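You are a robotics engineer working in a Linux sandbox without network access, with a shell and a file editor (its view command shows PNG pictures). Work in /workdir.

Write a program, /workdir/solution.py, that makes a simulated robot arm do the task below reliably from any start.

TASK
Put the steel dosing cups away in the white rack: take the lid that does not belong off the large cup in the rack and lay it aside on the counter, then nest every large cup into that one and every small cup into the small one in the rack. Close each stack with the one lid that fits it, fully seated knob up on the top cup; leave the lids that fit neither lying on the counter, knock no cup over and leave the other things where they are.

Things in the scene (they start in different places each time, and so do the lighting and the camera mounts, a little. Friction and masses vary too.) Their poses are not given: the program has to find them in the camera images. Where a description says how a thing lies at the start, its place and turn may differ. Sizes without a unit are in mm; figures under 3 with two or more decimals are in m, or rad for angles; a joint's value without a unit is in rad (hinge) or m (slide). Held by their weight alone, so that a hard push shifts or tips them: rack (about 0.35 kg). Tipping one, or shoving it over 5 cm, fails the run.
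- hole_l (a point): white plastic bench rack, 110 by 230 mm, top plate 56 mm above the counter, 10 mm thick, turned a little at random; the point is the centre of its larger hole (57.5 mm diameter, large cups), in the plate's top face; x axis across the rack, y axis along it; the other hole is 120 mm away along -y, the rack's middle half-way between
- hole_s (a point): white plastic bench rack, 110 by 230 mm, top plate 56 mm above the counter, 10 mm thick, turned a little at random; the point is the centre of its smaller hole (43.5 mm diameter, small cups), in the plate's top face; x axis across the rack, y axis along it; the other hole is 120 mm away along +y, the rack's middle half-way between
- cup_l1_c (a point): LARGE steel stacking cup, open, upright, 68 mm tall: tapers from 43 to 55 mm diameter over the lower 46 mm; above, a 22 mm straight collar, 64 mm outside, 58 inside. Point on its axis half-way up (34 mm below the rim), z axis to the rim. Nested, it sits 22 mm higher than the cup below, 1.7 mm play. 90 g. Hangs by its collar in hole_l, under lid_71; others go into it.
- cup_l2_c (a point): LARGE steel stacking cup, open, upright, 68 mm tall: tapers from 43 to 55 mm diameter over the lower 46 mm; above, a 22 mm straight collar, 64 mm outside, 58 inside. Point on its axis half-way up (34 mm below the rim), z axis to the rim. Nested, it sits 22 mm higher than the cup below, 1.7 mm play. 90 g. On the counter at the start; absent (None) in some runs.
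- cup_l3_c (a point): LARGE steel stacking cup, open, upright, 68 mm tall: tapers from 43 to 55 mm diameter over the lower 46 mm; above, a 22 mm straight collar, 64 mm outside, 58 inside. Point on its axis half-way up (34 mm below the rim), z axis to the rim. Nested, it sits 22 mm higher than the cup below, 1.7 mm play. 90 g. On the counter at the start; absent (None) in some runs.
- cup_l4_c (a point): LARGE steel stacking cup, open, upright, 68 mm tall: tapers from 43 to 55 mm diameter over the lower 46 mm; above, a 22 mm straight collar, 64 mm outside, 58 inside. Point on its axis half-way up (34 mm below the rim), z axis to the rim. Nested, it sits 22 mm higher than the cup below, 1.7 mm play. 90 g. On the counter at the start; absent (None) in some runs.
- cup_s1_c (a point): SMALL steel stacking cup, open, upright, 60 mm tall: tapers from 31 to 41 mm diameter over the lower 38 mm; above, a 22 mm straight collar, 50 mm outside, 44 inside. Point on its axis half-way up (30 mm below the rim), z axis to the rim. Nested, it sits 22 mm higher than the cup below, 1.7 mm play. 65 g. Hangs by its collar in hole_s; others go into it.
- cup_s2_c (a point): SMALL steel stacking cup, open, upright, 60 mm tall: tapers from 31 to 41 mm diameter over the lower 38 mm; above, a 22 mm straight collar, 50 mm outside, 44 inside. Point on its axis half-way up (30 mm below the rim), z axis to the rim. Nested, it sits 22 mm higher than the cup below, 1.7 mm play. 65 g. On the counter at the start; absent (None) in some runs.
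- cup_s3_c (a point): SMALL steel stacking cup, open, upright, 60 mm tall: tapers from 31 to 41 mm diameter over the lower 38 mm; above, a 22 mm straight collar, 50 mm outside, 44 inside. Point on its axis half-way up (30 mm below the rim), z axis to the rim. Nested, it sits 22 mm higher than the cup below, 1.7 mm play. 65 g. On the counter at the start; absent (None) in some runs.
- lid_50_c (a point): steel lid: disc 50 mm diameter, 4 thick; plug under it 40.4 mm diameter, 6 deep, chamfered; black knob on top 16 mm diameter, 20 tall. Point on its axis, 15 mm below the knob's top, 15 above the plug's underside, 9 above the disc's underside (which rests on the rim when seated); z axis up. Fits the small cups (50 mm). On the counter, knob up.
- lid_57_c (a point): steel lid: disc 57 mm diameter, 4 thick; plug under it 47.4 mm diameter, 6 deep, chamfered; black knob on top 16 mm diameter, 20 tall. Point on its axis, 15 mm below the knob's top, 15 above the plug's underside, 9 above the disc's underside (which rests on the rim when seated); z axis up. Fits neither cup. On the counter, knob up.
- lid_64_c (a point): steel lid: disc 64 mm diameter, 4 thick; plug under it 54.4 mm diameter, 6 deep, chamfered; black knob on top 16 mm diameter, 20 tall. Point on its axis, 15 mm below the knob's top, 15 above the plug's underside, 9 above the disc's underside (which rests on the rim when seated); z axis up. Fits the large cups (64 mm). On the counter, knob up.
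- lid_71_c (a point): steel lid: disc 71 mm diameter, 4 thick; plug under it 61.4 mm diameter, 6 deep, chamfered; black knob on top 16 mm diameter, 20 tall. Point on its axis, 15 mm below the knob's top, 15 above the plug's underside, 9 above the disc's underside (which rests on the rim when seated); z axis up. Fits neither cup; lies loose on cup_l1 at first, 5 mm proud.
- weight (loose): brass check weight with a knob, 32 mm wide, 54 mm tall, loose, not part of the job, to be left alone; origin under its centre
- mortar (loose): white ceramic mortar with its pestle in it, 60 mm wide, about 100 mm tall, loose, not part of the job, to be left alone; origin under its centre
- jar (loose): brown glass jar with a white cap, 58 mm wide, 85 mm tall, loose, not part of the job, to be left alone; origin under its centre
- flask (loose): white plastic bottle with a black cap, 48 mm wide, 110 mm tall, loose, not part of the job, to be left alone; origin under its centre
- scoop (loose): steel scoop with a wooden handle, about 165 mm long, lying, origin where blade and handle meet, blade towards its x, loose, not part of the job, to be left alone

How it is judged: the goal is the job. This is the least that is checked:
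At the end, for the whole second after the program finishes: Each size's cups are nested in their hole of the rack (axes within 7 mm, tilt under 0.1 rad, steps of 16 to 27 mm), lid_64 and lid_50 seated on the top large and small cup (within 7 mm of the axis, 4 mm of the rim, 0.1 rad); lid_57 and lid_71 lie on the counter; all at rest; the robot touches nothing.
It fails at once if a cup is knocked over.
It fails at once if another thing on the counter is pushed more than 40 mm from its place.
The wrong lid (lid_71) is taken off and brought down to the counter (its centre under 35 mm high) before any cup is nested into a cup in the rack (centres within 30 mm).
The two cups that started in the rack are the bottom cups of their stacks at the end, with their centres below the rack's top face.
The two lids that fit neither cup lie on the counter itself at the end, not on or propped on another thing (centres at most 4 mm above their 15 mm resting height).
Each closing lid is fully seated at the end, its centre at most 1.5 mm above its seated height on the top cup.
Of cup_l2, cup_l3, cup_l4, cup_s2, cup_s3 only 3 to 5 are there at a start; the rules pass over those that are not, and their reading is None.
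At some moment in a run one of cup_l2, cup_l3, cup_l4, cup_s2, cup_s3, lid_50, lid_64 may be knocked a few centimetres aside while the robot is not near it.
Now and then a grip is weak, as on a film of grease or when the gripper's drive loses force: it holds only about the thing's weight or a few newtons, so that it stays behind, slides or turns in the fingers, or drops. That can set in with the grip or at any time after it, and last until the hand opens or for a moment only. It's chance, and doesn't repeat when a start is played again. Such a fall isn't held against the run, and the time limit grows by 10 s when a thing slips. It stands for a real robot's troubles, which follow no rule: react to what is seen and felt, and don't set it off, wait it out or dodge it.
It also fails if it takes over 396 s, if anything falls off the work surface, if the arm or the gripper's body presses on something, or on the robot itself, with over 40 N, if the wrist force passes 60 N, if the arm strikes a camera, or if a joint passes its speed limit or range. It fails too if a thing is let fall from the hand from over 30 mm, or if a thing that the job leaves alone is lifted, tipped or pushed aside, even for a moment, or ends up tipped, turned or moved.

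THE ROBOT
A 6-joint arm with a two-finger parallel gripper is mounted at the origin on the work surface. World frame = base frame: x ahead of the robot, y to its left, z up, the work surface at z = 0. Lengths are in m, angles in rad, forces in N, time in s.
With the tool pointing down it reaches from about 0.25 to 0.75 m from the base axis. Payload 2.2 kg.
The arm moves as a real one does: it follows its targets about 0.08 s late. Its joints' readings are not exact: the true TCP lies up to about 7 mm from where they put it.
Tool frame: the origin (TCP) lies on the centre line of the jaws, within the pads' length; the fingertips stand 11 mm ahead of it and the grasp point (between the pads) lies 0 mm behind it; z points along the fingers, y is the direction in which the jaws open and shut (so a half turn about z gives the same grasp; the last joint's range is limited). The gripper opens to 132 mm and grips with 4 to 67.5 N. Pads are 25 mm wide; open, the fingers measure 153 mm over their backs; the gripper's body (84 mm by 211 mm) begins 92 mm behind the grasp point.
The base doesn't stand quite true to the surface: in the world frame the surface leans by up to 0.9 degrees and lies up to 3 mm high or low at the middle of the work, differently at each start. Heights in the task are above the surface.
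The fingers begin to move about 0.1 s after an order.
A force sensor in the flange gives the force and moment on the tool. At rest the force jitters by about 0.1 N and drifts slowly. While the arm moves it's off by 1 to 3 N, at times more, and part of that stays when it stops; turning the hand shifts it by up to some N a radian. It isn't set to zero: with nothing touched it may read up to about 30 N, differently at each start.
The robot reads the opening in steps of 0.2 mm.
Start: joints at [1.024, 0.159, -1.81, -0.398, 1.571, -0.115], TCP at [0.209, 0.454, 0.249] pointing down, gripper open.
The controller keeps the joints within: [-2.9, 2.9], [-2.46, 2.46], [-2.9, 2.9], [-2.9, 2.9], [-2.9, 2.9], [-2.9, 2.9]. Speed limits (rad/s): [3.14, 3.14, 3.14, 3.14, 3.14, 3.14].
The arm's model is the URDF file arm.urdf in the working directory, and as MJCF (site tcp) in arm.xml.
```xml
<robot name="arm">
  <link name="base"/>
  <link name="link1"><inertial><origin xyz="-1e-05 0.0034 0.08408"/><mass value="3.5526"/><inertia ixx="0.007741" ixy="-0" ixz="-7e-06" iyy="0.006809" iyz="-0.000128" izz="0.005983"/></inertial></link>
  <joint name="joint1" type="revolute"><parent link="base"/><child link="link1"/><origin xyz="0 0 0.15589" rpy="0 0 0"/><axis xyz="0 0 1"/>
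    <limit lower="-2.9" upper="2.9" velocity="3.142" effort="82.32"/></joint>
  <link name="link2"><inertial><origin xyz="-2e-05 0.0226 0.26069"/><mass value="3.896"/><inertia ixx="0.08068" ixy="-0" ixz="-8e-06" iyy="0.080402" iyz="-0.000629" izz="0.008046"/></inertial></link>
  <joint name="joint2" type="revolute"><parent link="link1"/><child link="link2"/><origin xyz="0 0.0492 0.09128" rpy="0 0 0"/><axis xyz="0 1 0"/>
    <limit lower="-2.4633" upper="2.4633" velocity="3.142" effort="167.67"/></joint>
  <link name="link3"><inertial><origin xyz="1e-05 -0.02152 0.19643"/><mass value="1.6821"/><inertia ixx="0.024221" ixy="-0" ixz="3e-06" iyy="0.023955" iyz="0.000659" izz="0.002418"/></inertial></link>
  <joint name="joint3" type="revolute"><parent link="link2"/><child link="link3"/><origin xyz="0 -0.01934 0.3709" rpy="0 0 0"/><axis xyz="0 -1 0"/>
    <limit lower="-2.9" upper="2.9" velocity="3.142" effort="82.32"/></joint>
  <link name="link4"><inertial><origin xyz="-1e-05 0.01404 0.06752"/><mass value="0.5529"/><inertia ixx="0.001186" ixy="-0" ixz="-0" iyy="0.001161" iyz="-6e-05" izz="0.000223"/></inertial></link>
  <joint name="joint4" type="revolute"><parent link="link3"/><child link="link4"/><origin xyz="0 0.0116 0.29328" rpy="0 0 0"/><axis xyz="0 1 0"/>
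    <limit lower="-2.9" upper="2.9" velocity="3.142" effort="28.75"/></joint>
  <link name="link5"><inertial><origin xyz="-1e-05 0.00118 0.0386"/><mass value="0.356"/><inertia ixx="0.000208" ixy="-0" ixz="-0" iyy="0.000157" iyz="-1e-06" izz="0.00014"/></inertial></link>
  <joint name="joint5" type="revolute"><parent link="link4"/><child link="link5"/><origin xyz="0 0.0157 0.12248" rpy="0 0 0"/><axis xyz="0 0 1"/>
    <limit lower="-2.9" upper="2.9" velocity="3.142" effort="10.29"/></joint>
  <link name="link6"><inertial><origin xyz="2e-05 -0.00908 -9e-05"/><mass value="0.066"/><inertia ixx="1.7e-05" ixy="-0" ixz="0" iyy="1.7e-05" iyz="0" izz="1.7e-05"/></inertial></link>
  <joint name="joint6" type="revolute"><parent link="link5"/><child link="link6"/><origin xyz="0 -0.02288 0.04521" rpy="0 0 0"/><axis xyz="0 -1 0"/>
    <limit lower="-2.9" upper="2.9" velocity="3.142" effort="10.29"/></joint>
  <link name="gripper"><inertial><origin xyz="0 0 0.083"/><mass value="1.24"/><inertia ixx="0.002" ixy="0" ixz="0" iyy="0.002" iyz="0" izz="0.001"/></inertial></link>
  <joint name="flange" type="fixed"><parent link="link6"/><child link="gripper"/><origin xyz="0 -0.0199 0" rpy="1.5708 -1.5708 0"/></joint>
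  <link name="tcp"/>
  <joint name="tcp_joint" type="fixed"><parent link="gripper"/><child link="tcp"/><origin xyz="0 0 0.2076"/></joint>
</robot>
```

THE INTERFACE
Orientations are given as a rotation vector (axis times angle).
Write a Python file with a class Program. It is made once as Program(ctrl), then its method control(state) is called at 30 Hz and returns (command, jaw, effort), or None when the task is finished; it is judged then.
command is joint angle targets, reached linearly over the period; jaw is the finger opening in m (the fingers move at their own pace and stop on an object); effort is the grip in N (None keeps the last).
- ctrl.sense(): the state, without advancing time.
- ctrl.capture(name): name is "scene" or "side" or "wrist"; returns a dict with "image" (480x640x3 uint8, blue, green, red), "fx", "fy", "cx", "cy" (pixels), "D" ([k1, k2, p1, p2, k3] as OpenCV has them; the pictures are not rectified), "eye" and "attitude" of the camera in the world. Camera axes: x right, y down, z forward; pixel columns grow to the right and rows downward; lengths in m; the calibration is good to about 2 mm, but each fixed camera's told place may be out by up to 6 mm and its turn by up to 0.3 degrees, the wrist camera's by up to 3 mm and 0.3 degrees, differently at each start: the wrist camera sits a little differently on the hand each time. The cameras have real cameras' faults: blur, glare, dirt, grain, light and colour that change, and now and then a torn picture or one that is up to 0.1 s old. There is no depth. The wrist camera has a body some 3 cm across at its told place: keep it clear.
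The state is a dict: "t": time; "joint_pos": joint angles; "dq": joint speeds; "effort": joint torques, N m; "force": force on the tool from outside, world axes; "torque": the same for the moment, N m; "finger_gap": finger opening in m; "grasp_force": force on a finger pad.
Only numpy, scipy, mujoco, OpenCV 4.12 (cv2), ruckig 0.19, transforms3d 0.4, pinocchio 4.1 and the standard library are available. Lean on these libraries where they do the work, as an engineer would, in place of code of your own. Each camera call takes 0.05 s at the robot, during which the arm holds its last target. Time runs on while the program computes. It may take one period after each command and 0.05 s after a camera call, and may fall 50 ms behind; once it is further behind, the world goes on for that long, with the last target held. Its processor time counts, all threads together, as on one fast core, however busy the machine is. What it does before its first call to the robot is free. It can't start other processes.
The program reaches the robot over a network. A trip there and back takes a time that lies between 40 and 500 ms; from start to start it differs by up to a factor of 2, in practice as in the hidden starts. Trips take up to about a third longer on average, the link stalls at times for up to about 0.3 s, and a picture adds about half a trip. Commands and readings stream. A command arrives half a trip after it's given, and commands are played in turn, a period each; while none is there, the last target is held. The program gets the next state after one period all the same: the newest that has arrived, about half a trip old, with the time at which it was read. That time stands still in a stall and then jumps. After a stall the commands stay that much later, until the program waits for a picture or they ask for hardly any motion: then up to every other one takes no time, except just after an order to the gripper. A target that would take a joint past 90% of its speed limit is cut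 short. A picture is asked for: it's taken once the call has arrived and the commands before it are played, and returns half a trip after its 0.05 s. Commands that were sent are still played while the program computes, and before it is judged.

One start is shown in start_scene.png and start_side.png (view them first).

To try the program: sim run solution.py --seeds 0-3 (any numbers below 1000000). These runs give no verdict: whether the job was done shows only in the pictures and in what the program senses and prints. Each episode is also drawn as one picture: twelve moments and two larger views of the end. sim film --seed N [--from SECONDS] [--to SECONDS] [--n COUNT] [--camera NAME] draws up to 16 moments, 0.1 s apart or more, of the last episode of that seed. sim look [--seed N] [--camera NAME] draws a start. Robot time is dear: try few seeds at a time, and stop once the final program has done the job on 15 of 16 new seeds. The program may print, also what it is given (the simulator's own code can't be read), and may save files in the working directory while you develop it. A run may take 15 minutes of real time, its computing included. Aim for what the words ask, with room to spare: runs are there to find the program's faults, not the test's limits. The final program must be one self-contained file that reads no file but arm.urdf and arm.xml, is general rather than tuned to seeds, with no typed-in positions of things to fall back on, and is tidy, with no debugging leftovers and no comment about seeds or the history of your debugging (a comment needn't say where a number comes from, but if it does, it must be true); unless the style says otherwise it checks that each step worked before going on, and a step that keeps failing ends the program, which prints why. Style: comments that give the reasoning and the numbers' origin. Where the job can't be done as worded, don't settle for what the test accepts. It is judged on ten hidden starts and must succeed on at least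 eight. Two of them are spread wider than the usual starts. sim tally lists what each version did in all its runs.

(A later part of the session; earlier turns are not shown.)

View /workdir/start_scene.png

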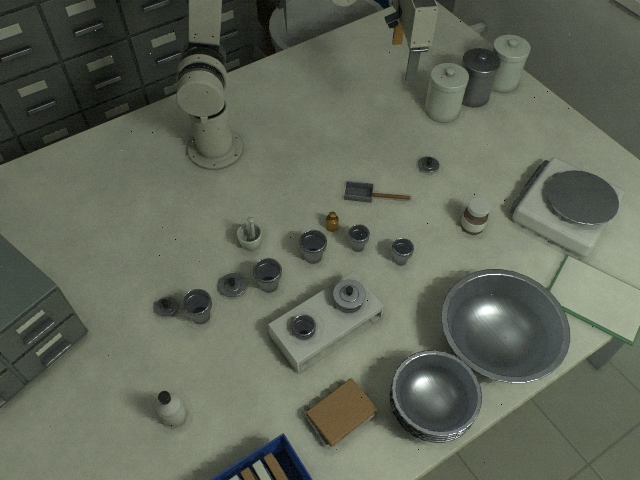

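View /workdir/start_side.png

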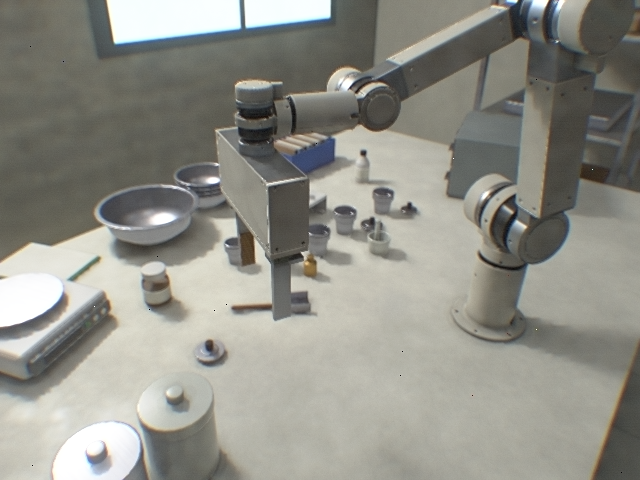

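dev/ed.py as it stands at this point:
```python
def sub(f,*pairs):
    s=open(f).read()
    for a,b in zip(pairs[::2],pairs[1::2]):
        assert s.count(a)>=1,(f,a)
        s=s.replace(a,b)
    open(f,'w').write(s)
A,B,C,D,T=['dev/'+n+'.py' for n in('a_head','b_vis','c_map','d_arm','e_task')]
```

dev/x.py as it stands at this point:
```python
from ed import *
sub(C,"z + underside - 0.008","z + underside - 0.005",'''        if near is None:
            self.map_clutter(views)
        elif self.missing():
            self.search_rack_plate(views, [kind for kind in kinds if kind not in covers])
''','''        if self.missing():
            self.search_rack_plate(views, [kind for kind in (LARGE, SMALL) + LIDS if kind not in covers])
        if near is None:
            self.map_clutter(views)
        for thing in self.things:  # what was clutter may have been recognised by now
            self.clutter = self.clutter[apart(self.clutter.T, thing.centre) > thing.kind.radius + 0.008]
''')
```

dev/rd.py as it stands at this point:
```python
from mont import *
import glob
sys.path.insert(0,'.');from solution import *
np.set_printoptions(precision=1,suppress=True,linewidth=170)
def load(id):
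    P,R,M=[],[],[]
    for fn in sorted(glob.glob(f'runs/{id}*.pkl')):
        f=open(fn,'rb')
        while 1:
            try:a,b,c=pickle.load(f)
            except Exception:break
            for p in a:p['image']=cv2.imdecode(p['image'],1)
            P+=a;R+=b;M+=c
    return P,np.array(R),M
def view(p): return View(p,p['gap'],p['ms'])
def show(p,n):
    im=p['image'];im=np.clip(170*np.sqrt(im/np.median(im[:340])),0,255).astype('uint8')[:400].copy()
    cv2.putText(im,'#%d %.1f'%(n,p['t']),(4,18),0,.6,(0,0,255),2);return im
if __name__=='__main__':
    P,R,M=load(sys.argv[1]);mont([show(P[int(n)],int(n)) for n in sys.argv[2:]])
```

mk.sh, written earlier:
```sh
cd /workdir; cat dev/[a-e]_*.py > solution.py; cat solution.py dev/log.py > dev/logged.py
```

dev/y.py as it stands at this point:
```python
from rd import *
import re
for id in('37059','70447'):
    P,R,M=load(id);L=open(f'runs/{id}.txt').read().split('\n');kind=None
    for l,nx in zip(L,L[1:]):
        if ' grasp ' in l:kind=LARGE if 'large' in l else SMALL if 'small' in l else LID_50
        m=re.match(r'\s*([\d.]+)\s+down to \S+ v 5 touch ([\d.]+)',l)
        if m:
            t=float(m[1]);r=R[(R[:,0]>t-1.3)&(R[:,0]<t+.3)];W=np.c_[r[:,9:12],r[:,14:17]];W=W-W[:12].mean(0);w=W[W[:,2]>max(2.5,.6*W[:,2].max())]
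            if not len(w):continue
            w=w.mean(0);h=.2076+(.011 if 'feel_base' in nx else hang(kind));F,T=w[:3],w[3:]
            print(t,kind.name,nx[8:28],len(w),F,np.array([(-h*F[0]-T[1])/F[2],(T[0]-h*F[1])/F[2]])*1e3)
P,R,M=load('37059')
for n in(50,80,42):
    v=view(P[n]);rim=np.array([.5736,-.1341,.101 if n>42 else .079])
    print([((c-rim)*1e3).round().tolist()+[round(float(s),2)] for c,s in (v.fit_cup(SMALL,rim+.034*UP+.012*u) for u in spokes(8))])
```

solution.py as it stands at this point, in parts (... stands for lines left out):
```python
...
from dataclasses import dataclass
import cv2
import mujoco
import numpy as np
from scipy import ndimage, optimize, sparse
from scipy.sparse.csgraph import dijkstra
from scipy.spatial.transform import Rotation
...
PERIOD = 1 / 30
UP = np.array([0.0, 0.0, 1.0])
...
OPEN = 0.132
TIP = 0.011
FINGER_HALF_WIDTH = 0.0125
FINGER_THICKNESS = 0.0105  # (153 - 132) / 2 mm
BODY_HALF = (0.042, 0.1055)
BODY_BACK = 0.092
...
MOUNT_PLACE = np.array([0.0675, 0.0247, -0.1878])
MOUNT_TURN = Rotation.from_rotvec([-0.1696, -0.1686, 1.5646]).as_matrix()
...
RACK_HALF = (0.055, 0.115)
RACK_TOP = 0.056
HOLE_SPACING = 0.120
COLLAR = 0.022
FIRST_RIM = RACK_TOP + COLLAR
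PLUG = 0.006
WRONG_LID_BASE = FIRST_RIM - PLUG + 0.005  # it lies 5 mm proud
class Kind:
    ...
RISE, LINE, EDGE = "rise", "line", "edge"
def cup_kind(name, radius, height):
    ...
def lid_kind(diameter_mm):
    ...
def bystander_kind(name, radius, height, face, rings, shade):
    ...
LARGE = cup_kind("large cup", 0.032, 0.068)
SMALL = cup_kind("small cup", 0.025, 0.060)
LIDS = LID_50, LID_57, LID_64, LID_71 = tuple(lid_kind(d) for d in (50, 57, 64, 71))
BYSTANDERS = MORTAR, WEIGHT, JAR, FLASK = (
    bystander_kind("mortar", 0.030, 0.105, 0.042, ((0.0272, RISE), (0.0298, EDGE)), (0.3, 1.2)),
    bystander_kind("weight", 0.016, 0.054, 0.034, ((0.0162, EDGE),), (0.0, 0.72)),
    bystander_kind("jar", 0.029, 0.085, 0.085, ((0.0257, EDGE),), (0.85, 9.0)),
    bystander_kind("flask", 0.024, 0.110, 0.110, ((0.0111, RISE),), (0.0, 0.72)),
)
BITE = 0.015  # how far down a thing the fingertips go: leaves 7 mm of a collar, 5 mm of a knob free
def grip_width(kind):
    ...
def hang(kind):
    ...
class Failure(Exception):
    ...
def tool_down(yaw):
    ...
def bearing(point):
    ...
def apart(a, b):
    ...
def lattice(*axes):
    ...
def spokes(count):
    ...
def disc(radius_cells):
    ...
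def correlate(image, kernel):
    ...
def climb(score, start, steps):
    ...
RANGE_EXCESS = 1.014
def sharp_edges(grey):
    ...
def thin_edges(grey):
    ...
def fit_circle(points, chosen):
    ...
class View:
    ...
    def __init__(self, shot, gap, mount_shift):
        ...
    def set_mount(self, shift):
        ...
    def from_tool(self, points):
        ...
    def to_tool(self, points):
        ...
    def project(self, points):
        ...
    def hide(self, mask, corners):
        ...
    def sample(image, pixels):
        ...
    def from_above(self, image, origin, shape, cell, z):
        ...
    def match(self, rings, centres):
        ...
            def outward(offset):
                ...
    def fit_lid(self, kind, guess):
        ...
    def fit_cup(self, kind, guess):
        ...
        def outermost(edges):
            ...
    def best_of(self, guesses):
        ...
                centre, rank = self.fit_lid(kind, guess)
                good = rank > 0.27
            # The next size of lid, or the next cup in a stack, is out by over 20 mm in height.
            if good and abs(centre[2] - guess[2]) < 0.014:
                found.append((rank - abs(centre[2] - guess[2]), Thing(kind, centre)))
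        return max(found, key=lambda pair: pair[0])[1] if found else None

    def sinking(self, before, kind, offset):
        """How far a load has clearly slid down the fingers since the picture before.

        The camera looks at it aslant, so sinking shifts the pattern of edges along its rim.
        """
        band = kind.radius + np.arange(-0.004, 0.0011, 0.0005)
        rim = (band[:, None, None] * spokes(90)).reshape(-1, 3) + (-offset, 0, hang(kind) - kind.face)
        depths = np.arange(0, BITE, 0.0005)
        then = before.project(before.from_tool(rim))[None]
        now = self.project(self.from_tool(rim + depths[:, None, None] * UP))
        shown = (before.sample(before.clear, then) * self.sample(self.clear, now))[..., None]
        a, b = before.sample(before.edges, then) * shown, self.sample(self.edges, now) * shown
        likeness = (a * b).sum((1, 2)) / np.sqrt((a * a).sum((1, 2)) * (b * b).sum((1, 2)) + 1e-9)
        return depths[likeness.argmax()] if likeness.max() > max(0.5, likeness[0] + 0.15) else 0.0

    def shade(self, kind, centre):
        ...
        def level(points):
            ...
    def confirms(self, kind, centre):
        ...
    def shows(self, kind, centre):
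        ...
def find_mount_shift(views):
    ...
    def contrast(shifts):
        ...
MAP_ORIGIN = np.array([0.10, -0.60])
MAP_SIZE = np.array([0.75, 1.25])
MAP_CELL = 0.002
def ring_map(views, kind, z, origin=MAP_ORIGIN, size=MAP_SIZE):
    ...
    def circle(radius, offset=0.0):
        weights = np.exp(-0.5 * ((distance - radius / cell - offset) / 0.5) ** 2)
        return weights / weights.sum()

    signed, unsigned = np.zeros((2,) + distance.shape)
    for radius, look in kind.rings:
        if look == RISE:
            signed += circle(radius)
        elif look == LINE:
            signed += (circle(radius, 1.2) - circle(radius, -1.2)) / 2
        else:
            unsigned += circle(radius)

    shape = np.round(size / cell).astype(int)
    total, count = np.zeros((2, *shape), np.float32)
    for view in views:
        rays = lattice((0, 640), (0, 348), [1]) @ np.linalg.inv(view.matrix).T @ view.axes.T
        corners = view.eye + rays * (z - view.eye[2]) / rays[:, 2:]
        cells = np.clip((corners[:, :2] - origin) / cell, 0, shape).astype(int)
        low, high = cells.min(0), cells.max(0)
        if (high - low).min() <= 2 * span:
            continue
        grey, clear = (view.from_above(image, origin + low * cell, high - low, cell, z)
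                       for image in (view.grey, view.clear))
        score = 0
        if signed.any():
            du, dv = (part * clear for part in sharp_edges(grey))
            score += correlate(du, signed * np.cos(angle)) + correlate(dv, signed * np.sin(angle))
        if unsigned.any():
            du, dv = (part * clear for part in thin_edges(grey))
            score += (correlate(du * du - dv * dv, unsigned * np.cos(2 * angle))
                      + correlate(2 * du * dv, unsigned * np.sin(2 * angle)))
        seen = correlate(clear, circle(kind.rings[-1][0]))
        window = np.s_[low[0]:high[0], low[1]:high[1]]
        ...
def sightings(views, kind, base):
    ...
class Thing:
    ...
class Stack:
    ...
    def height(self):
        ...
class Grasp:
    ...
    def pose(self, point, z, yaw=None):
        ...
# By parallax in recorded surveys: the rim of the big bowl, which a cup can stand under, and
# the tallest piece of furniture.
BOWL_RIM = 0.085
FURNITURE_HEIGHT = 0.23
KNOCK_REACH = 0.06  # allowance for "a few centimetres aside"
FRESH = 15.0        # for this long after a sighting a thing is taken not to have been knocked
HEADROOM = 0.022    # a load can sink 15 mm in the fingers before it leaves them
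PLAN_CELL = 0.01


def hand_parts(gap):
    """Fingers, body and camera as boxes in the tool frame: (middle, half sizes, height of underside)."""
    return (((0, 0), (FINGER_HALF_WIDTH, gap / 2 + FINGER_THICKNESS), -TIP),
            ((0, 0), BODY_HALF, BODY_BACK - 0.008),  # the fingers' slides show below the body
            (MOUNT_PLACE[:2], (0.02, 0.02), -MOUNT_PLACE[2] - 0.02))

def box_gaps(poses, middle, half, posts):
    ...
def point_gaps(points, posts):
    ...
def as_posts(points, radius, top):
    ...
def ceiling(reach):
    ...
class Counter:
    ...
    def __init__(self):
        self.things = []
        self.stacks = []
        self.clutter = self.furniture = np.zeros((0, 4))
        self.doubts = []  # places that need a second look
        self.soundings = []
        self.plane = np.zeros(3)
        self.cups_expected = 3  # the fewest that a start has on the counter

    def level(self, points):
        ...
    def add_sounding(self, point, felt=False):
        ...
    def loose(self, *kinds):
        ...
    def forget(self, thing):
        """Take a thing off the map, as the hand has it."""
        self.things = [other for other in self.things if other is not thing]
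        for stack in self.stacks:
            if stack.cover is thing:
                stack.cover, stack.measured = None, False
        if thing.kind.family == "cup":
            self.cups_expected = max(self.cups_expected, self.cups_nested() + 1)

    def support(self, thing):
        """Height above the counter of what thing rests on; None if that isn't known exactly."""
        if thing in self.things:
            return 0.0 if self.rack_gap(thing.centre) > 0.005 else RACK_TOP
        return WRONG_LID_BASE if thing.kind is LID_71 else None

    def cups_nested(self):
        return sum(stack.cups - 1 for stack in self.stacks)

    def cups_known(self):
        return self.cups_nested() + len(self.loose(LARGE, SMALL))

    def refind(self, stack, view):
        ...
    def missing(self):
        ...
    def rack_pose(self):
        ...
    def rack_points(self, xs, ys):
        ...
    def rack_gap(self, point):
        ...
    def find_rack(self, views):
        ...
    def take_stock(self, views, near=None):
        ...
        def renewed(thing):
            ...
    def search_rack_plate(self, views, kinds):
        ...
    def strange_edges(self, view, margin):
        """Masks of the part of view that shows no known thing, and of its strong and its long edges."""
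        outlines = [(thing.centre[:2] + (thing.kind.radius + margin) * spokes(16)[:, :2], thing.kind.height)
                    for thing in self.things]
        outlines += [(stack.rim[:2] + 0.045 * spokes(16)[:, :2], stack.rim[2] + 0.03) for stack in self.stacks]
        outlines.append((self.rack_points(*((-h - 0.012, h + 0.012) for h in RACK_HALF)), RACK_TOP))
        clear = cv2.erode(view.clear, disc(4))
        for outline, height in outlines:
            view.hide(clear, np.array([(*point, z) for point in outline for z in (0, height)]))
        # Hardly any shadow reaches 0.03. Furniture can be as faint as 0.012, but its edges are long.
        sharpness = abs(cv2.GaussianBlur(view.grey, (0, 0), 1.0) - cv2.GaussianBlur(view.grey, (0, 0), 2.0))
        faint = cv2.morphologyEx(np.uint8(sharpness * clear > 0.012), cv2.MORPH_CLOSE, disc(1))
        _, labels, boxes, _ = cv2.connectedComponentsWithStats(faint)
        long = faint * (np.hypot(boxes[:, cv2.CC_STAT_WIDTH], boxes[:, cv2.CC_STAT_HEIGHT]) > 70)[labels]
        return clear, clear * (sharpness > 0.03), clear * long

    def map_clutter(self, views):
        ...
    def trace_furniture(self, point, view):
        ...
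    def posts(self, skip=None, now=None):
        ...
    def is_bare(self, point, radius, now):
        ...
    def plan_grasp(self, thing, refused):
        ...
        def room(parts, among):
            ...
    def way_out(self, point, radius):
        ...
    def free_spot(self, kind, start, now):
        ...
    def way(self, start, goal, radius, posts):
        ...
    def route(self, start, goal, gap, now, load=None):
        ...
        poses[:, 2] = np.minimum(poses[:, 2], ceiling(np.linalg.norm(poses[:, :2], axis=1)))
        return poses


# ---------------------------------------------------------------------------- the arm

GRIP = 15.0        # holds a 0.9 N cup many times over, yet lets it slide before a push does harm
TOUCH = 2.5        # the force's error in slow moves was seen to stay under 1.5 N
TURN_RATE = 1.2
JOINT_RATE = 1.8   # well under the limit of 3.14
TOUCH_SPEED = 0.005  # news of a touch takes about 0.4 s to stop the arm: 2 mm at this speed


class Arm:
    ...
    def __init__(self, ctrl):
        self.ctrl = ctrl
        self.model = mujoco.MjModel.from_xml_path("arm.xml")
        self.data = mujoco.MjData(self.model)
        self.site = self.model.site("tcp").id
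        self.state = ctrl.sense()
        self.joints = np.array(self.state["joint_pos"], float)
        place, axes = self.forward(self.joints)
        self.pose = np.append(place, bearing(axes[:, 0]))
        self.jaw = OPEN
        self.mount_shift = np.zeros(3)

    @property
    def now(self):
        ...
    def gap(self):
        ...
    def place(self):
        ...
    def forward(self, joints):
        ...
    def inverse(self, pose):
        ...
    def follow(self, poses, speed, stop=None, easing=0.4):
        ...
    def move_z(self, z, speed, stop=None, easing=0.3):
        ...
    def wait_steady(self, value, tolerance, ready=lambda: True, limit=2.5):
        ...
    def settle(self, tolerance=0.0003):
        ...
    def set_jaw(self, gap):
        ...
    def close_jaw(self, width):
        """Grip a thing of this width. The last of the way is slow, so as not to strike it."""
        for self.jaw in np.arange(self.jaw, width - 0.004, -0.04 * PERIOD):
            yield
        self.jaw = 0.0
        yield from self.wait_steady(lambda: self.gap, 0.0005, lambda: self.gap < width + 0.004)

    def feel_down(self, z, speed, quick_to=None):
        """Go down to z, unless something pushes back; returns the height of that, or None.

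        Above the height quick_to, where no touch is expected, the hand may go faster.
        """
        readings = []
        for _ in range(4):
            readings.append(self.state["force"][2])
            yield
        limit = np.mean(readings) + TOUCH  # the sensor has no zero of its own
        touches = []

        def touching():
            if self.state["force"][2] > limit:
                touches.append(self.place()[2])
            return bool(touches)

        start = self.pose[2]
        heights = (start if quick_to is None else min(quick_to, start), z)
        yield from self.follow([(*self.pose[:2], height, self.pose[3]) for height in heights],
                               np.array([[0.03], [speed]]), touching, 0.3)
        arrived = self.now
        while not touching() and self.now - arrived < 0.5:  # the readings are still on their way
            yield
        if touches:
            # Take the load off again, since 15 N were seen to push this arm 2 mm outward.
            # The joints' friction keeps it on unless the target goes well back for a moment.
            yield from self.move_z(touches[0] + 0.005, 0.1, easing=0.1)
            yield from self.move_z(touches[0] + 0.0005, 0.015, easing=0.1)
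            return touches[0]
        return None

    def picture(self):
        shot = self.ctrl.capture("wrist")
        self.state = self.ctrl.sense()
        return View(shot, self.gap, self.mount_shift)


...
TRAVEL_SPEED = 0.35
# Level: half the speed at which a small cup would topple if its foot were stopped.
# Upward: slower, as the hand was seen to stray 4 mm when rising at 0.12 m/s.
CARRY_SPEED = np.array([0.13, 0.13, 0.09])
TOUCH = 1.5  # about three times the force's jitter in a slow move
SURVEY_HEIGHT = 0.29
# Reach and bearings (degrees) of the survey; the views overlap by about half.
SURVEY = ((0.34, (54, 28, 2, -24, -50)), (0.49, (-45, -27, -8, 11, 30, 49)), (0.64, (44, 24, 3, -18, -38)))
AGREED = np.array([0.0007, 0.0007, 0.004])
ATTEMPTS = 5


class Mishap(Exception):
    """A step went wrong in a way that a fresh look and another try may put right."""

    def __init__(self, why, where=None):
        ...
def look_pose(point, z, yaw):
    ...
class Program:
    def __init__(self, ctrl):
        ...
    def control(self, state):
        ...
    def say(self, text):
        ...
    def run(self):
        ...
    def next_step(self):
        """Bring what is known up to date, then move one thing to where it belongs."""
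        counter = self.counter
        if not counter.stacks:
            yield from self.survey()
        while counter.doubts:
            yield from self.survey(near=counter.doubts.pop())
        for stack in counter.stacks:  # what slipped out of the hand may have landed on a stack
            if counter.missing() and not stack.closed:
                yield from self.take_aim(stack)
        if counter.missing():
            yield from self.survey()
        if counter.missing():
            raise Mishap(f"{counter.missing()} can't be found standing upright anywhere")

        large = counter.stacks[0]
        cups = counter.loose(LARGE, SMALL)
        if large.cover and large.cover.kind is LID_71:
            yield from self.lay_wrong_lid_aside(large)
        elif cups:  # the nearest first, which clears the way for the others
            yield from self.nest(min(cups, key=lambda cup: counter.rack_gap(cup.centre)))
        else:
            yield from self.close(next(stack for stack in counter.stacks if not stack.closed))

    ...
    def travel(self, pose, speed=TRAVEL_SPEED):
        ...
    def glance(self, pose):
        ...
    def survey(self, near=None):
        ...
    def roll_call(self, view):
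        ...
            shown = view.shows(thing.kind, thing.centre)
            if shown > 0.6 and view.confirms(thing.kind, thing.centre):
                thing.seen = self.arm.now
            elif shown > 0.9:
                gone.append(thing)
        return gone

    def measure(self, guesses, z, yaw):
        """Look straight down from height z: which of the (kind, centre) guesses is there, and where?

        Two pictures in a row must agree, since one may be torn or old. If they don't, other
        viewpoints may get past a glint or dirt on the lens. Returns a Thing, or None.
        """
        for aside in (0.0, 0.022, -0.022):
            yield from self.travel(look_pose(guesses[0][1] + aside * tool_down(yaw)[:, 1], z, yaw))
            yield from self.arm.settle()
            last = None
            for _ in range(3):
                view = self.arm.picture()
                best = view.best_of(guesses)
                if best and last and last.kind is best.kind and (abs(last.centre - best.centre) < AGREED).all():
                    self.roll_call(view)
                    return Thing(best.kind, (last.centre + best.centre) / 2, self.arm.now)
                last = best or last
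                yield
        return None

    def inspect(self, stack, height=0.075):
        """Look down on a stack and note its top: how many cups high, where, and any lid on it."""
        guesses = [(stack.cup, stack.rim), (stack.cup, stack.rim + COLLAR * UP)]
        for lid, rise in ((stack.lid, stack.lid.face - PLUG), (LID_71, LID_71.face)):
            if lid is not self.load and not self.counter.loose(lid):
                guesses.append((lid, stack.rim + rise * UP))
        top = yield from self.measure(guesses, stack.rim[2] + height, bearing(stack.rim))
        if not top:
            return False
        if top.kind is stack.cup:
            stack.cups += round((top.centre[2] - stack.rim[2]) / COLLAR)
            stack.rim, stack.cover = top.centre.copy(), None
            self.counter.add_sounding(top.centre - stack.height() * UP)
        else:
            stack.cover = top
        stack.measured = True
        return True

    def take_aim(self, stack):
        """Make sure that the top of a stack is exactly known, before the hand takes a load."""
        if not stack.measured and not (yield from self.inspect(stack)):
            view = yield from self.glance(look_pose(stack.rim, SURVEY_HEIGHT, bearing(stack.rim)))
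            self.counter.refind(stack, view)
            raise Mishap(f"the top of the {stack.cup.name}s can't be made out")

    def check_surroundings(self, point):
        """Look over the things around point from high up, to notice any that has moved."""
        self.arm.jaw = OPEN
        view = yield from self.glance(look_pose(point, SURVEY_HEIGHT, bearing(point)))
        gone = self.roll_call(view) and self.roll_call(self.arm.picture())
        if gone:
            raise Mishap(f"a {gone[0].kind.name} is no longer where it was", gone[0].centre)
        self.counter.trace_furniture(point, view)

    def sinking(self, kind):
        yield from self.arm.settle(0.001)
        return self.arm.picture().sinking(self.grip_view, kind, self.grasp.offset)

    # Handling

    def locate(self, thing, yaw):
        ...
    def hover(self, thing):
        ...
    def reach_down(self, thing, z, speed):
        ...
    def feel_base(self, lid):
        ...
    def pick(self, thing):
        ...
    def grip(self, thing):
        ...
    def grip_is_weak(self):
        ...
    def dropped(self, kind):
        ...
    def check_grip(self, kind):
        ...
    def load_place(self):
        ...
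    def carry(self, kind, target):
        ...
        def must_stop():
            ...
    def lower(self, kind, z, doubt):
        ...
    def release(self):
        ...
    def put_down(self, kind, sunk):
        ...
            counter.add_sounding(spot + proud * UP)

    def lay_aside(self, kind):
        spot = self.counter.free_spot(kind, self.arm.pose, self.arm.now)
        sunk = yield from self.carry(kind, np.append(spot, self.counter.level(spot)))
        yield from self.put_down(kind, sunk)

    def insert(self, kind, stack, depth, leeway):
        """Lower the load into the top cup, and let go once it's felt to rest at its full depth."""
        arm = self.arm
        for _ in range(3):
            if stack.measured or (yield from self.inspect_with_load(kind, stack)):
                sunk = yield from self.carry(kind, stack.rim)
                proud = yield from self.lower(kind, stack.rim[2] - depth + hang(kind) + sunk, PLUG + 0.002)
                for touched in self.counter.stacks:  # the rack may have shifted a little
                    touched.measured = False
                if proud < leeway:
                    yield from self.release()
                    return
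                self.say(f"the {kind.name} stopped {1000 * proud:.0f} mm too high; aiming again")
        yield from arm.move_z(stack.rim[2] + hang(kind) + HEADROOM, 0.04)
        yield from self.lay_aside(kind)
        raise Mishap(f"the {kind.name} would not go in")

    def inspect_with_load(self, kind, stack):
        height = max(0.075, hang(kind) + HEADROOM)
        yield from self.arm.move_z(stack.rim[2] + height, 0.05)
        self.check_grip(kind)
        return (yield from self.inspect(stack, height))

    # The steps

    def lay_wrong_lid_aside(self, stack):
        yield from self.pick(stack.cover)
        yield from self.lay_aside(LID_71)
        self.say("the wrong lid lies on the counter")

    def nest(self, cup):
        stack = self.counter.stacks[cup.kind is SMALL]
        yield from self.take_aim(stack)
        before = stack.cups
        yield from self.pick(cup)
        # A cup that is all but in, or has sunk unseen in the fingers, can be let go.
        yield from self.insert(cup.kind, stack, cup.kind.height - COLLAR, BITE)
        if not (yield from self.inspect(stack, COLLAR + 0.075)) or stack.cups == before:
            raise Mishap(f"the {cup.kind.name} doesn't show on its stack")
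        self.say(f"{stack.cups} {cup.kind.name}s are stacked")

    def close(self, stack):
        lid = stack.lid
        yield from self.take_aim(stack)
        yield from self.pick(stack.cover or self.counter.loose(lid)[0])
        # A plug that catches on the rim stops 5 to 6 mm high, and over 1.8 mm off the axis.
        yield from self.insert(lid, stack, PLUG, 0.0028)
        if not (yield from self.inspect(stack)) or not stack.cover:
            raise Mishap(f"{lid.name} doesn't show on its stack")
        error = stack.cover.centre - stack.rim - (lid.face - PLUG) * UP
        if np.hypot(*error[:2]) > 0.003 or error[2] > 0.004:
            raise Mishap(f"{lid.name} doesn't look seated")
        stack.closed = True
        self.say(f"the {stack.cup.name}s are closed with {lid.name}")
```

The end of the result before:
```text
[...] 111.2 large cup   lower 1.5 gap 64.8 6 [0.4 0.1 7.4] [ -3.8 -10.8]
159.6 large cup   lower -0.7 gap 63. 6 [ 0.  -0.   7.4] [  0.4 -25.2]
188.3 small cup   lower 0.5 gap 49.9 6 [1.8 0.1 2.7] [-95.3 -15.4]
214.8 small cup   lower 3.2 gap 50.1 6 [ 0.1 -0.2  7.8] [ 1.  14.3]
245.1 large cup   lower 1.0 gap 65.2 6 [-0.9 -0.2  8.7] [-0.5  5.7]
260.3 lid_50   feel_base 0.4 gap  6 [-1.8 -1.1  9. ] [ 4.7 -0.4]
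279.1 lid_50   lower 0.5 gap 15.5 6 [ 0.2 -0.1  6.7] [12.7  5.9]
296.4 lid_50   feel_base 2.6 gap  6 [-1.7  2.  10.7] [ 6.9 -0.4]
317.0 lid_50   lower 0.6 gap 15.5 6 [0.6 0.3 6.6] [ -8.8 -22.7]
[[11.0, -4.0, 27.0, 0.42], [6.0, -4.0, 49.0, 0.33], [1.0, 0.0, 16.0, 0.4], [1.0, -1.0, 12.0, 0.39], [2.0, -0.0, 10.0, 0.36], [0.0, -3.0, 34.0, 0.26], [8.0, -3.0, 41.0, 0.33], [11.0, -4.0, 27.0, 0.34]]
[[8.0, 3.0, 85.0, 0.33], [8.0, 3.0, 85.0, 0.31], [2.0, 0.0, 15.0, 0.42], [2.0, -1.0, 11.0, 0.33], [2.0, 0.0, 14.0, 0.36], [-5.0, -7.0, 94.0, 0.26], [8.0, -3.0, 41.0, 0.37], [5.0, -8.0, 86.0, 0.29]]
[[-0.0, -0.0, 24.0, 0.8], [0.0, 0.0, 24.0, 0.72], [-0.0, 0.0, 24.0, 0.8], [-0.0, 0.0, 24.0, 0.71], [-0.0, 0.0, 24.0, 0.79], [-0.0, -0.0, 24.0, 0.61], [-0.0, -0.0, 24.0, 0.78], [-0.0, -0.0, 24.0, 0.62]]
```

```bash
cd /workdir; cat >> dev/ed.py <<'E'
def cut(f,a,b,new):
    s=open(f).read();i=s.index(a);j=s.index(b,i);open(f,'w').write(s[:i]+new+s[j:])
E
cat > dev/x.py <<'E'
from ed import *
sub(B,"    def sinking(",'''    def sharpness(self):
        """Strength of fine detail. Hardly any shadow's edge reaches 0.03."""
        return abs(cv2.GaussianBlur(self.grey, (0, 0), 1.0) - cv2.GaussianBlur(self.grey, (0, 0), 2.0))

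    def lean(self, kind, rim):
        """The bearing at which a cup sticks out over rim, seen from straight above; else None."""
        out = spokes(72)
        band = kind.radius + np.arange(0.003, 0.013, 0.0005)
        pixels = self.project(rim + 0.030 * UP + out[:, None] * band[:, None])
        pull = (out * (self.sample(self.sharpness(), pixels) > 0.03).any(1, keepdims=True)).mean(0)
        return bearing(pull) if np.linalg.norm(pull) > 0.15 else None

    def sinking(''',"        seen = correlate(clear, circle(kind.rings[-1][0]))\n","        seen = cv2.blur(clear, distance.shape)\n")
sub(C,'''        # Hardly any shadow reaches 0.03. Furniture can be as faint as 0.012, but its edges are long.
        sharpness = abs(cv2.GaussianBlur(view.grey, (0, 0), 1.0) - cv2.GaussianBlur(view.grey, (0, 0), 2.0))
''','''        sharpness = view.sharpness()  # furniture can be as faint as a shadow, but its edges are long
''','''        self.things = [other for other in self.things if other is not thing]
''','''        self.cups_expected = self.cups_known()
        self.things = [other for other in self.things if other is not thing]
''','''        if thing.kind.family == "cup":
            self.cups_expected = max(self.cups_expected, self.cups_nested() + 1)
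''',"","self.cups_expected = 3  # the fewest that a start has on the counter","self.cups_expected = FEWEST_CUPS","PLAN_CELL = 0.01\n","PLAN_CELL = 0.01\nFEWEST_CUPS = 3     # on the counter at any start\n")
cut(D,"    def feel_down","    def picture",'''    def wrench(self):
        return np.append(self.state["force"], self.state["torque"])

    def feel_down(self, z, speed, quick_to=None):
        """Go down to z, unless something pushes back; returns the height of that, or None.

        Above the height quick_to, where no touch is expected, the hand goes faster.
        """
        at_rest = []
        for _ in range(5):
            at_rest.append(self.wrench())
            yield
        zero = np.mean(at_rest, 0)  # the sensor has no zero of its own
        pushes = {}                 # by the time of reading: height and wrench

        def note_push():
            if (self.wrench() - zero)[2] > TOUCH:
                pushes[self.now] = self.place()[2], self.wrench() - zero

        def touching():
            note_push()
            if self.now not in pushes:
                pushes.clear()
            return len(pushes) > 1  # a single reading may be a spike

        start = self.pose[2]
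        heights = (start if quick_to is None else min(quick_to, start), z)
        yield from self.follow([(*self.pose[:2], height, self.pose[3]) for height in heights],
                               np.array([[0.03], [speed]]), touching, 0.3)
        arrived = self.now
        while not touching():
            if self.now - arrived > 0.5:  # until then the readings were still on their way
                return None
            yield
        height = pushes[min(pushes)][0]
        # Take the load off again, since 15 N were seen to push this arm 2 mm outward.
        # The joints' friction keeps it on unless the target goes well back for a moment.
        yield from self.move_z(height + 0.005, 0.1, note_push, 0.1)
        yield from self.move_z(height + 0.0005, 0.015, note_push, 0.1)
        self.last_push = np.mean([wrench for _, wrench in pushes.values()], 0)
        return height

    def touched_side(self, depth):
        """Level direction from the tool's axis to the last touch, which was depth below the TCP."""
        force, torque = self.last_push[:3], self.last_push[3:]
        lever = self.model.site("tcp").pos[2] + depth  # from the sensor in the flange
        side = np.array([-torque[1], torque[0]]) - lever * force[:2]
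        return side / np.linalg.norm(side)

''')
sub(D,"        self.mount_shift = np.zeros(3)\n","        self.mount_shift = np.zeros(3)\n        self.last_push = np.zeros(6)\n","was seen to stay under 1.5 N","is mostly under 1.5 N")
cut(T,"    def insert(","    def inspect_with_load",'''    def insert(self, kind, stack, depth, leeway):
        """Lower the load into the top cup, and let go once it's felt to rest at its full depth.

        With more than about 2 mm of error, a plug catches on the rim 6 mm too high, and a cup
        on the ledge inside the collar 16 mm or more too high; let go there, it would wedge.
        """
        arm = self.arm
        for _ in range(2):
            if not (stack.measured or (yield from self.inspect_with_load(kind, stack))):
                break
            sunk = yield from self.carry(kind, stack.rim)
            stack.measured = False
            for _ in range(3):
                proud = yield from self.lower(kind, stack.rim[2] - depth + hang(kind) + sunk, PLUG + 0.002)
                if proud < leeway:
                    yield from self.release()
                    return
                self.say(f"the {kind.name} stopped {1000 * proud:.0f} mm too high")
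                self.counter.doubt_rack()
                yield from arm.move_z(arm.pose[2] + 0.006, 0.03)
                yield from arm.follow([arm.pose - np.append(0.002 * arm.touched_side(hang(kind)), (0, 0))], 0.01)
                sunk = yield from self.sinking(kind)
        yield from arm.move_z(stack.rim[2] + hang(kind) + HEADROOM, 0.04)
        yield from self.lay_aside(kind)
        raise Mishap(f"the {kind.name} would not go in")

''')
sub(T,"    def close(self",'''    def straighten(self, stack, lean):
        """Free a cup that leans in the stack with its foot on the ledge.

        Jaws that shut along the lean stand it upright on the axis, so that it can go down.
        """
        arm, kind = self.arm, stack.cup
        self.say(f"a {kind.name} is wedged in its stack")
        yaw = bearing(stack.rim) + (lean - bearing(stack.rim)) % np.pi - np.pi / 2
        self.grasp = Grasp(yaw, 0.0, grip_width(kind) + 0.05, tight=True)
        arm.jaw = self.grasp.opening
        cup = Thing(kind, stack.rim + (kind.face - COLLAR) * UP)
        self.counter.doubt_rack()
        yield from self.hover(cup)
        yield from self.reach_down(cup, stack.rim[2] - COLLAR + hang(kind), 2.5 * TOUCH_SPEED)
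        yield from arm.close_jaw(grip_width(kind))
        yield from arm.feel_down(stack.rim[2] + COLLAR - kind.height + hang(kind), TOUCH_SPEED)
        yield from self.release()
        yield from arm.move_z(arm.pose[2] + 0.04, 0.06)

    def close(self''',
'''        for stack in counter.stacks:  # what slipped out of the hand may have landed on a stack
            if counter.missing() and not stack.closed:
                yield from self.take_aim(stack)
''','''        for stack in counter.stacks:  # what is missing may have landed on a stack
            if counter.missing() and not (stack.measured or stack.closed):
                yield from self.search_stack(stack)
''',"    def check_surroundings(",'''    def search_stack(self, stack):
        """Look for a lost thing on top of a stack, and set right a cup that is wedged there."""
        before = stack.cups
        yield from self.inspect(stack, COLLAR + 0.075)
        if stack.cups == before and self.counter.missing() == "a cup":
            view = yield from self.glance(look_pose(stack.rim, self.arm.pose[2], bearing(stack.rim)))
            lean = view.lean(stack.cup, stack.rim)
            if lean is not None:
                yield from self.straighten(stack, lean)
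                yield from self.inspect(stack, COLLAR + 0.075)
                if stack.cups == before:
                    stack.measured = False
                    raise Mishap(f"the {stack.cup.name} stays wedged")

    def check_surroundings(''',
'''        if not top:
            return False
        if top.kind is stack.cup:
            stack.cups += round((top.centre[2] - stack.rim[2]) / COLLAR)
''','''        if not top:
            return False
        if top.kind is stack.cup:
            added = round((top.centre[2] - stack.rim[2]) / COLLAR)
            if added and apart(top.centre, stack.rim) > 0.007:  # it leans, so it isn't nested
                return False
            if apart(top.centre, stack.rim) > 0.002:
                self.counter.doubt_rack()
            stack.cups += added
''',"or stack.cups == before:\n","or stack.cups == before:\n            stack.measured = False\n",
"        # A cup that is all but in, or has sunk unseen in the fingers, can be let go.\n","","COLLAR, BITE)","COLLAR, 0.007)",
"        # A plug that catches on the rim stops 5 to 6 mm high, and over 1.8 mm off the axis.\n","",
"\n        large = counter.stacks[0]\n","        # Nothing is lost. From here on the count may fall, if a knocked cup was counted twice.\n        counter.cups_expected = FEWEST_CUPS\n\n        large = counter.stacks[0]\n",
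"        lid = stack.lid\n","        lid = stack.lid\n        stack.measured = False\n",
"def measure(self, guesses, z, yaw):","def measure(self, guesses, z, yaw):",
"Two pictures in a row must agree, since one may be torn or old. If they don't, other\n        viewpoints may get past a glint or dirt on the lens. Returns a Thing, or None.",
"A picture may be torn or old, so it must agree with the first guess or with another\n        picture. Failing that, other viewpoints may get past a glint or dirt on the lens.\n        Returns a Thing, or None.",
"            last = None\n","            last = Thing(*guesses[0])\n","Thing(best.kind, (last.centre + best.centre) / 2, self.arm.now)","Thing(best.kind, best.centre, self.arm.now)",
"AGREED = np.array([0.0007, 0.0007, 0.004])","AGREED = np.array([0.001, 0.001, 0.004])")
sub(C,"    def cups_nested(",'''    def doubt_rack(self):
        """The rack may have shifted, so both stacks need a fresh look."""
        for stack in self.stacks:
            stack.measured = False

    def cups_nested(''')
E
python3 dev/x.py && sh dev/mk.sh; cat > dev/y.py <<'E'
from rd import *
import re
P,R,M=load('37059')
for n in(50,51,80):print(view(P[n]).lean(SMALL,np.array([.5736,-.1341,.101])))
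for id in('37059','70447','45727','28313'):
    P,R,M=load(id);L=open(f'runs/{id}.txt').read().split('\n')
    for l,nx in zip(L,L[1:]):
        m=re.search(r'fit #(\d+) (\w+) cup.*tool \[(.*?)\]',l)
        if m and 'stacked' in nx:
            v=view(P[int(m[1])]);print(v.lean(LARGE if m[2]=='large' else SMALL,v.from_tool(np.array(m[3].split(),float)/1e3)),end=' ')
E
python3 dev/y.py; cat > dev/inj.py <<'E'

# ---- fault injection (development only): bad aim, a forced wedge, and drops
_L=Program
class Program(_L):
    n=0;mode=None
    plan=['aim','wedge','droplow',None,'aim','droptop']
    def insert(s,kind,stack,depth,leeway):
        if kind.family=='lid':s.n=max(s.n,4)
        s.mode=s.plan[s.n] if s.n<len(s.plan) and (s.n<4 or kind.family=='lid') else None
        if s.n<4 or kind.family=='lid':s.n+=1
        s.say(f'INJECT {s.mode}')
        yield from _L.insert(s,kind,stack,depth,1 if s.mode=='wedge' else leeway)
    def carry(s,kind,target):
        m,s.mode=s.mode,None;a=np.random.uniform(0,7)
        if m in('aim','wedge'):target=target+.004*np.array([np.cos(a),np.sin(a),0]);note('offset',np.cos(a),np.sin(a))
        g=_L.carry(s,kind,target);k=0
        try:
            while 1:
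                next(g);k+=1
                if m=='droplow' and k==10:
                    s.arm.jaw=.09
                    for i in range(12):yield
                    s.arm.jaw=0;s.arm.pose=s.arm.pose.copy()
                    for i in range(25):yield
                yield
        except StopIteration as e:r=e.value
        if m=='droptop':
            yield from s.arm.move_z(s.arm.pose[2]-.004,.03)
            yield from s.arm.set_jaw(.03);yield from s.arm.set_jaw(0);s.check_grip(kind)
        return r
E
cat dev/logged.py dev/inj.py > dev/injected.py; dev/go 7,9,11 dev/injected.py
```

```text
-0.22128228598133237
-0.18242641119890077
-0.24685965603361645
None None None 2.6684379274793075 2.718616491821904 None None None None None None None None None None seed 7: stopped at 406.01 s: out of time (406.01 s, 19.62 s of it while the program computed)
  peaks (forces smoothed over 0.04 s; joint_speed as a share of its limit): {'wrist_N': 28.43, 'joint_speed': 0.55}
  printed:
    log 30549
     28.7 s: on the counter: flask, jar, L, L, lid_50, lid_57, lid_64, mortar, S, weight
     71.2 s: the wrong lid lies on the counter
     87.0 s: INJECT aim
     95.3 s: the L stopped 26 mm too high
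     99.2 s: the L stopped 21 mm too high
    102.7 s: the L stopped 20 mm too high
    113.8 s: the L stopped 40 mm too high
    118.2 s: the L stopped 17 mm too high
    122.2 s: the L stopped 14 mm too high
    141.0 s: the L would not go in
    157.3 s: INJECT wedge
    174.3 s: 2 Ls are stacked
    191.9 s: the grip on the L didn't hold
    202.1 s: INJECT droplow
    204.1 s: the L slipped out of the hand
    211.6 s: on the counter: flask, jar, L, lid_50, lid_57, lid_64, lid_71, mortar, S, weight
    224.8 s: INJECT None
    240.9 s: 3 Ls are stacked
    247.1 s: a S is no longer where it was
    253.6 s: on the counter: flask, jar, lid_50, lid_57, lid_64, lid_71, mortar, S, weight
    268.1 s: INJECT None
    286.2 s: 2 Ss are stacked
    311.4 s: INJECT aim
    320.1 s: the lid_64 stopped 3 mm too high
    329.9 s: the Ls are closed with lid_64
    353.7 s: INJECT droptop
    360.8 s: the lid_50 slipped out of the hand
    368.1 s: on the counter: flask, jar, lid_57, lid_71, mortar, weight
    395.5 s: INJECT None
seed 9: ran (345.59 s, 17.27 s of it while the program computed)
  peaks (forces smoothed over 0.04 s; joint_speed as a share of its limit): {'wrist_N': 15.84, 'joint_speed': 0.45}
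  printed:
    log 56504
     29.2 s: on the counter: flask, jar, L, L, lid_50, lid_57, lid_64, mortar, S, weight
     42.2 s: a lid_64 is no longer where it was
     49.5 s: on the counter: flask, jar, L, L, lid_50, lid_57, lid_64, mortar, S, weight
     81.8 s: the wrong lid lies on the counter
    102.3 s: the grip on the L didn't hold
    112.6 s: INJECT aim
    128.3 s: 2 Ls are stacked
    141.3 s: INJECT wedge
    156.9 s: 3 Ls are stacked
    174.1 s: INJECT droplow
    176.1 s: the S slipped out of the hand
    183.4 s: on the counter: flask, jar, lid_50, lid_57, lid_64, lid_71, mortar, S, weight
    197.9 s: INJECT None
    213.2 s: 2 Ss are stacked
    235.9 s: INJECT aim
    246.0 s: the lid_64 stopped 3 mm too high
    256.2 s: the Ls are closed with lid_64
    281.3 s: INJECT droptop
    290.8 s: the lid_50 slipped out of the hand
    298.1 s: on the counter: flask, jar, lid_57, lid_71, mortar, weight
    326.7 s: INJECT None
    343.7 s: the Ss are closed with lid_50
    343.7 s: done
seed 11: ran (394.61 s, 19.02 s of it while the program computed)
  peaks (forces smoothed over 0.04 s; joint_speed as a share of its limit): {'wrist_N': 25.84, 'joint_speed': 0.48}
  printed:
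    log 85181
     26.9 s: on the counter: flask, jar, L, lid_50, lid_57, lid_64, mortar, S, S, weight
     67.2 s: the wrong lid lies on the counter
     82.6 s: INJECT aim
     92.5 s: the S stopped 15 mm too high
     95.8 s: the S stopped 15 mm too high
     99.1 s: the S stopped 15 mm too high
    117.1 s: 2 Ss are stacked
    129.1 s: the grip on the S didn't hold
    138.5 s: INJECT wedge
    150.5 s: 3 Ss are stacked
    165.0 s: INJECT droplow
    167.0 s: the L slipped out of the hand
    173.9 s: on the counter: flask, jar, L, lid_50, lid_57, lid_64, lid_71, mortar, weight
    187.3 s: INJECT None
    203.9 s: 2 Ls are stacked
    225.7 s: INJECT aim
    234.6 s: the lid_64 stopped 4 mm too high
    244.0 s: lid_64 doesn't look seated
    265.5 s: INJECT droptop
    274.3 s: the lid_64 slipped out of the hand
    281.1 s: on the counter: flask, jar, lid_50, lid_57, lid_71, mortar, weight
    306.6 s: INJECT None
    315.3 s: the lid_64 stopped 5 mm too high
    319.5 s: the lid_64 stopped 4 mm too high
    323.9 s: the lid_64 stopped 3 mm too high
    334.6 s: the lid_64 stopped 3 mm too high
    343.7 s: the Ls are closed with lid_64
    378.9 s: INJECT None
    392.8 s: the Ss are closed with lid_50
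    392.8 s: done
seed 7 drawn, picture: /workdir/pics/film_28_7.png
seed 9 drawn, picture: /workdir/pics/film_28_9.png
seed 11 drawn, picture: /workdir/pics/film_28_11.png
3 run
runs/30549.txt -1.2 26.1 20.5 19.9 40.3 16.9 14.1 0.1 -0.3 1.5 0.2 3.3 0.1
 187.1    sinking 4.5 gap 63.9
 329.9    fit #97 large cup d [-1.6 -0.7  4.1] tool [65.8 25
 329.9    fit #97 lid_64 d [-1.8 -0.8  1.6] tool [65.7 25.5 
runs/56504.txt 1.6 2.2 0.8 2.0 3.4 1.9 -0.2
  98.1    sinking 9.0 gap 63.9
 256.2    fit #77 large cup d [-0.3 -0.7  2.6] tool [66.9 25
 256.2    fit #77 lid_64 d [-0.4 -0.8  0.6] tool [66.9 25.4 
 343.7    fit #103 small cup d [  0.1   0.1 -15.5] tool [67.
 343.7    fit #103 lid_50 d [-0.4  0.9  0.8] tool [67.1 23.8
runs/85181.txt -0.2 14.9 14.6 14.6 -1.0 15.1 -2.7 3.6 0.2 4.5 3.8 3.0 3.1 1.9 -0.1
 347.8  grasp lid_50 [ 684. -242.   10.] turn 25 off 0 open 36 TIGHT
 343.7    fit #112 large cup d [-1.1  0.4  4.8] tool [66.2 2
 343.7    fit #112 lid_64 d [-1.2  0.6  1.7] tool [66.1 24.1
 392.8    fit #123 small cup d [-0.3  0.1  5.3] tool [67.2 2
 392.8    fit #123 lid_50 d [-0.3  0.2  3.9] tool [67.1 24.6
```

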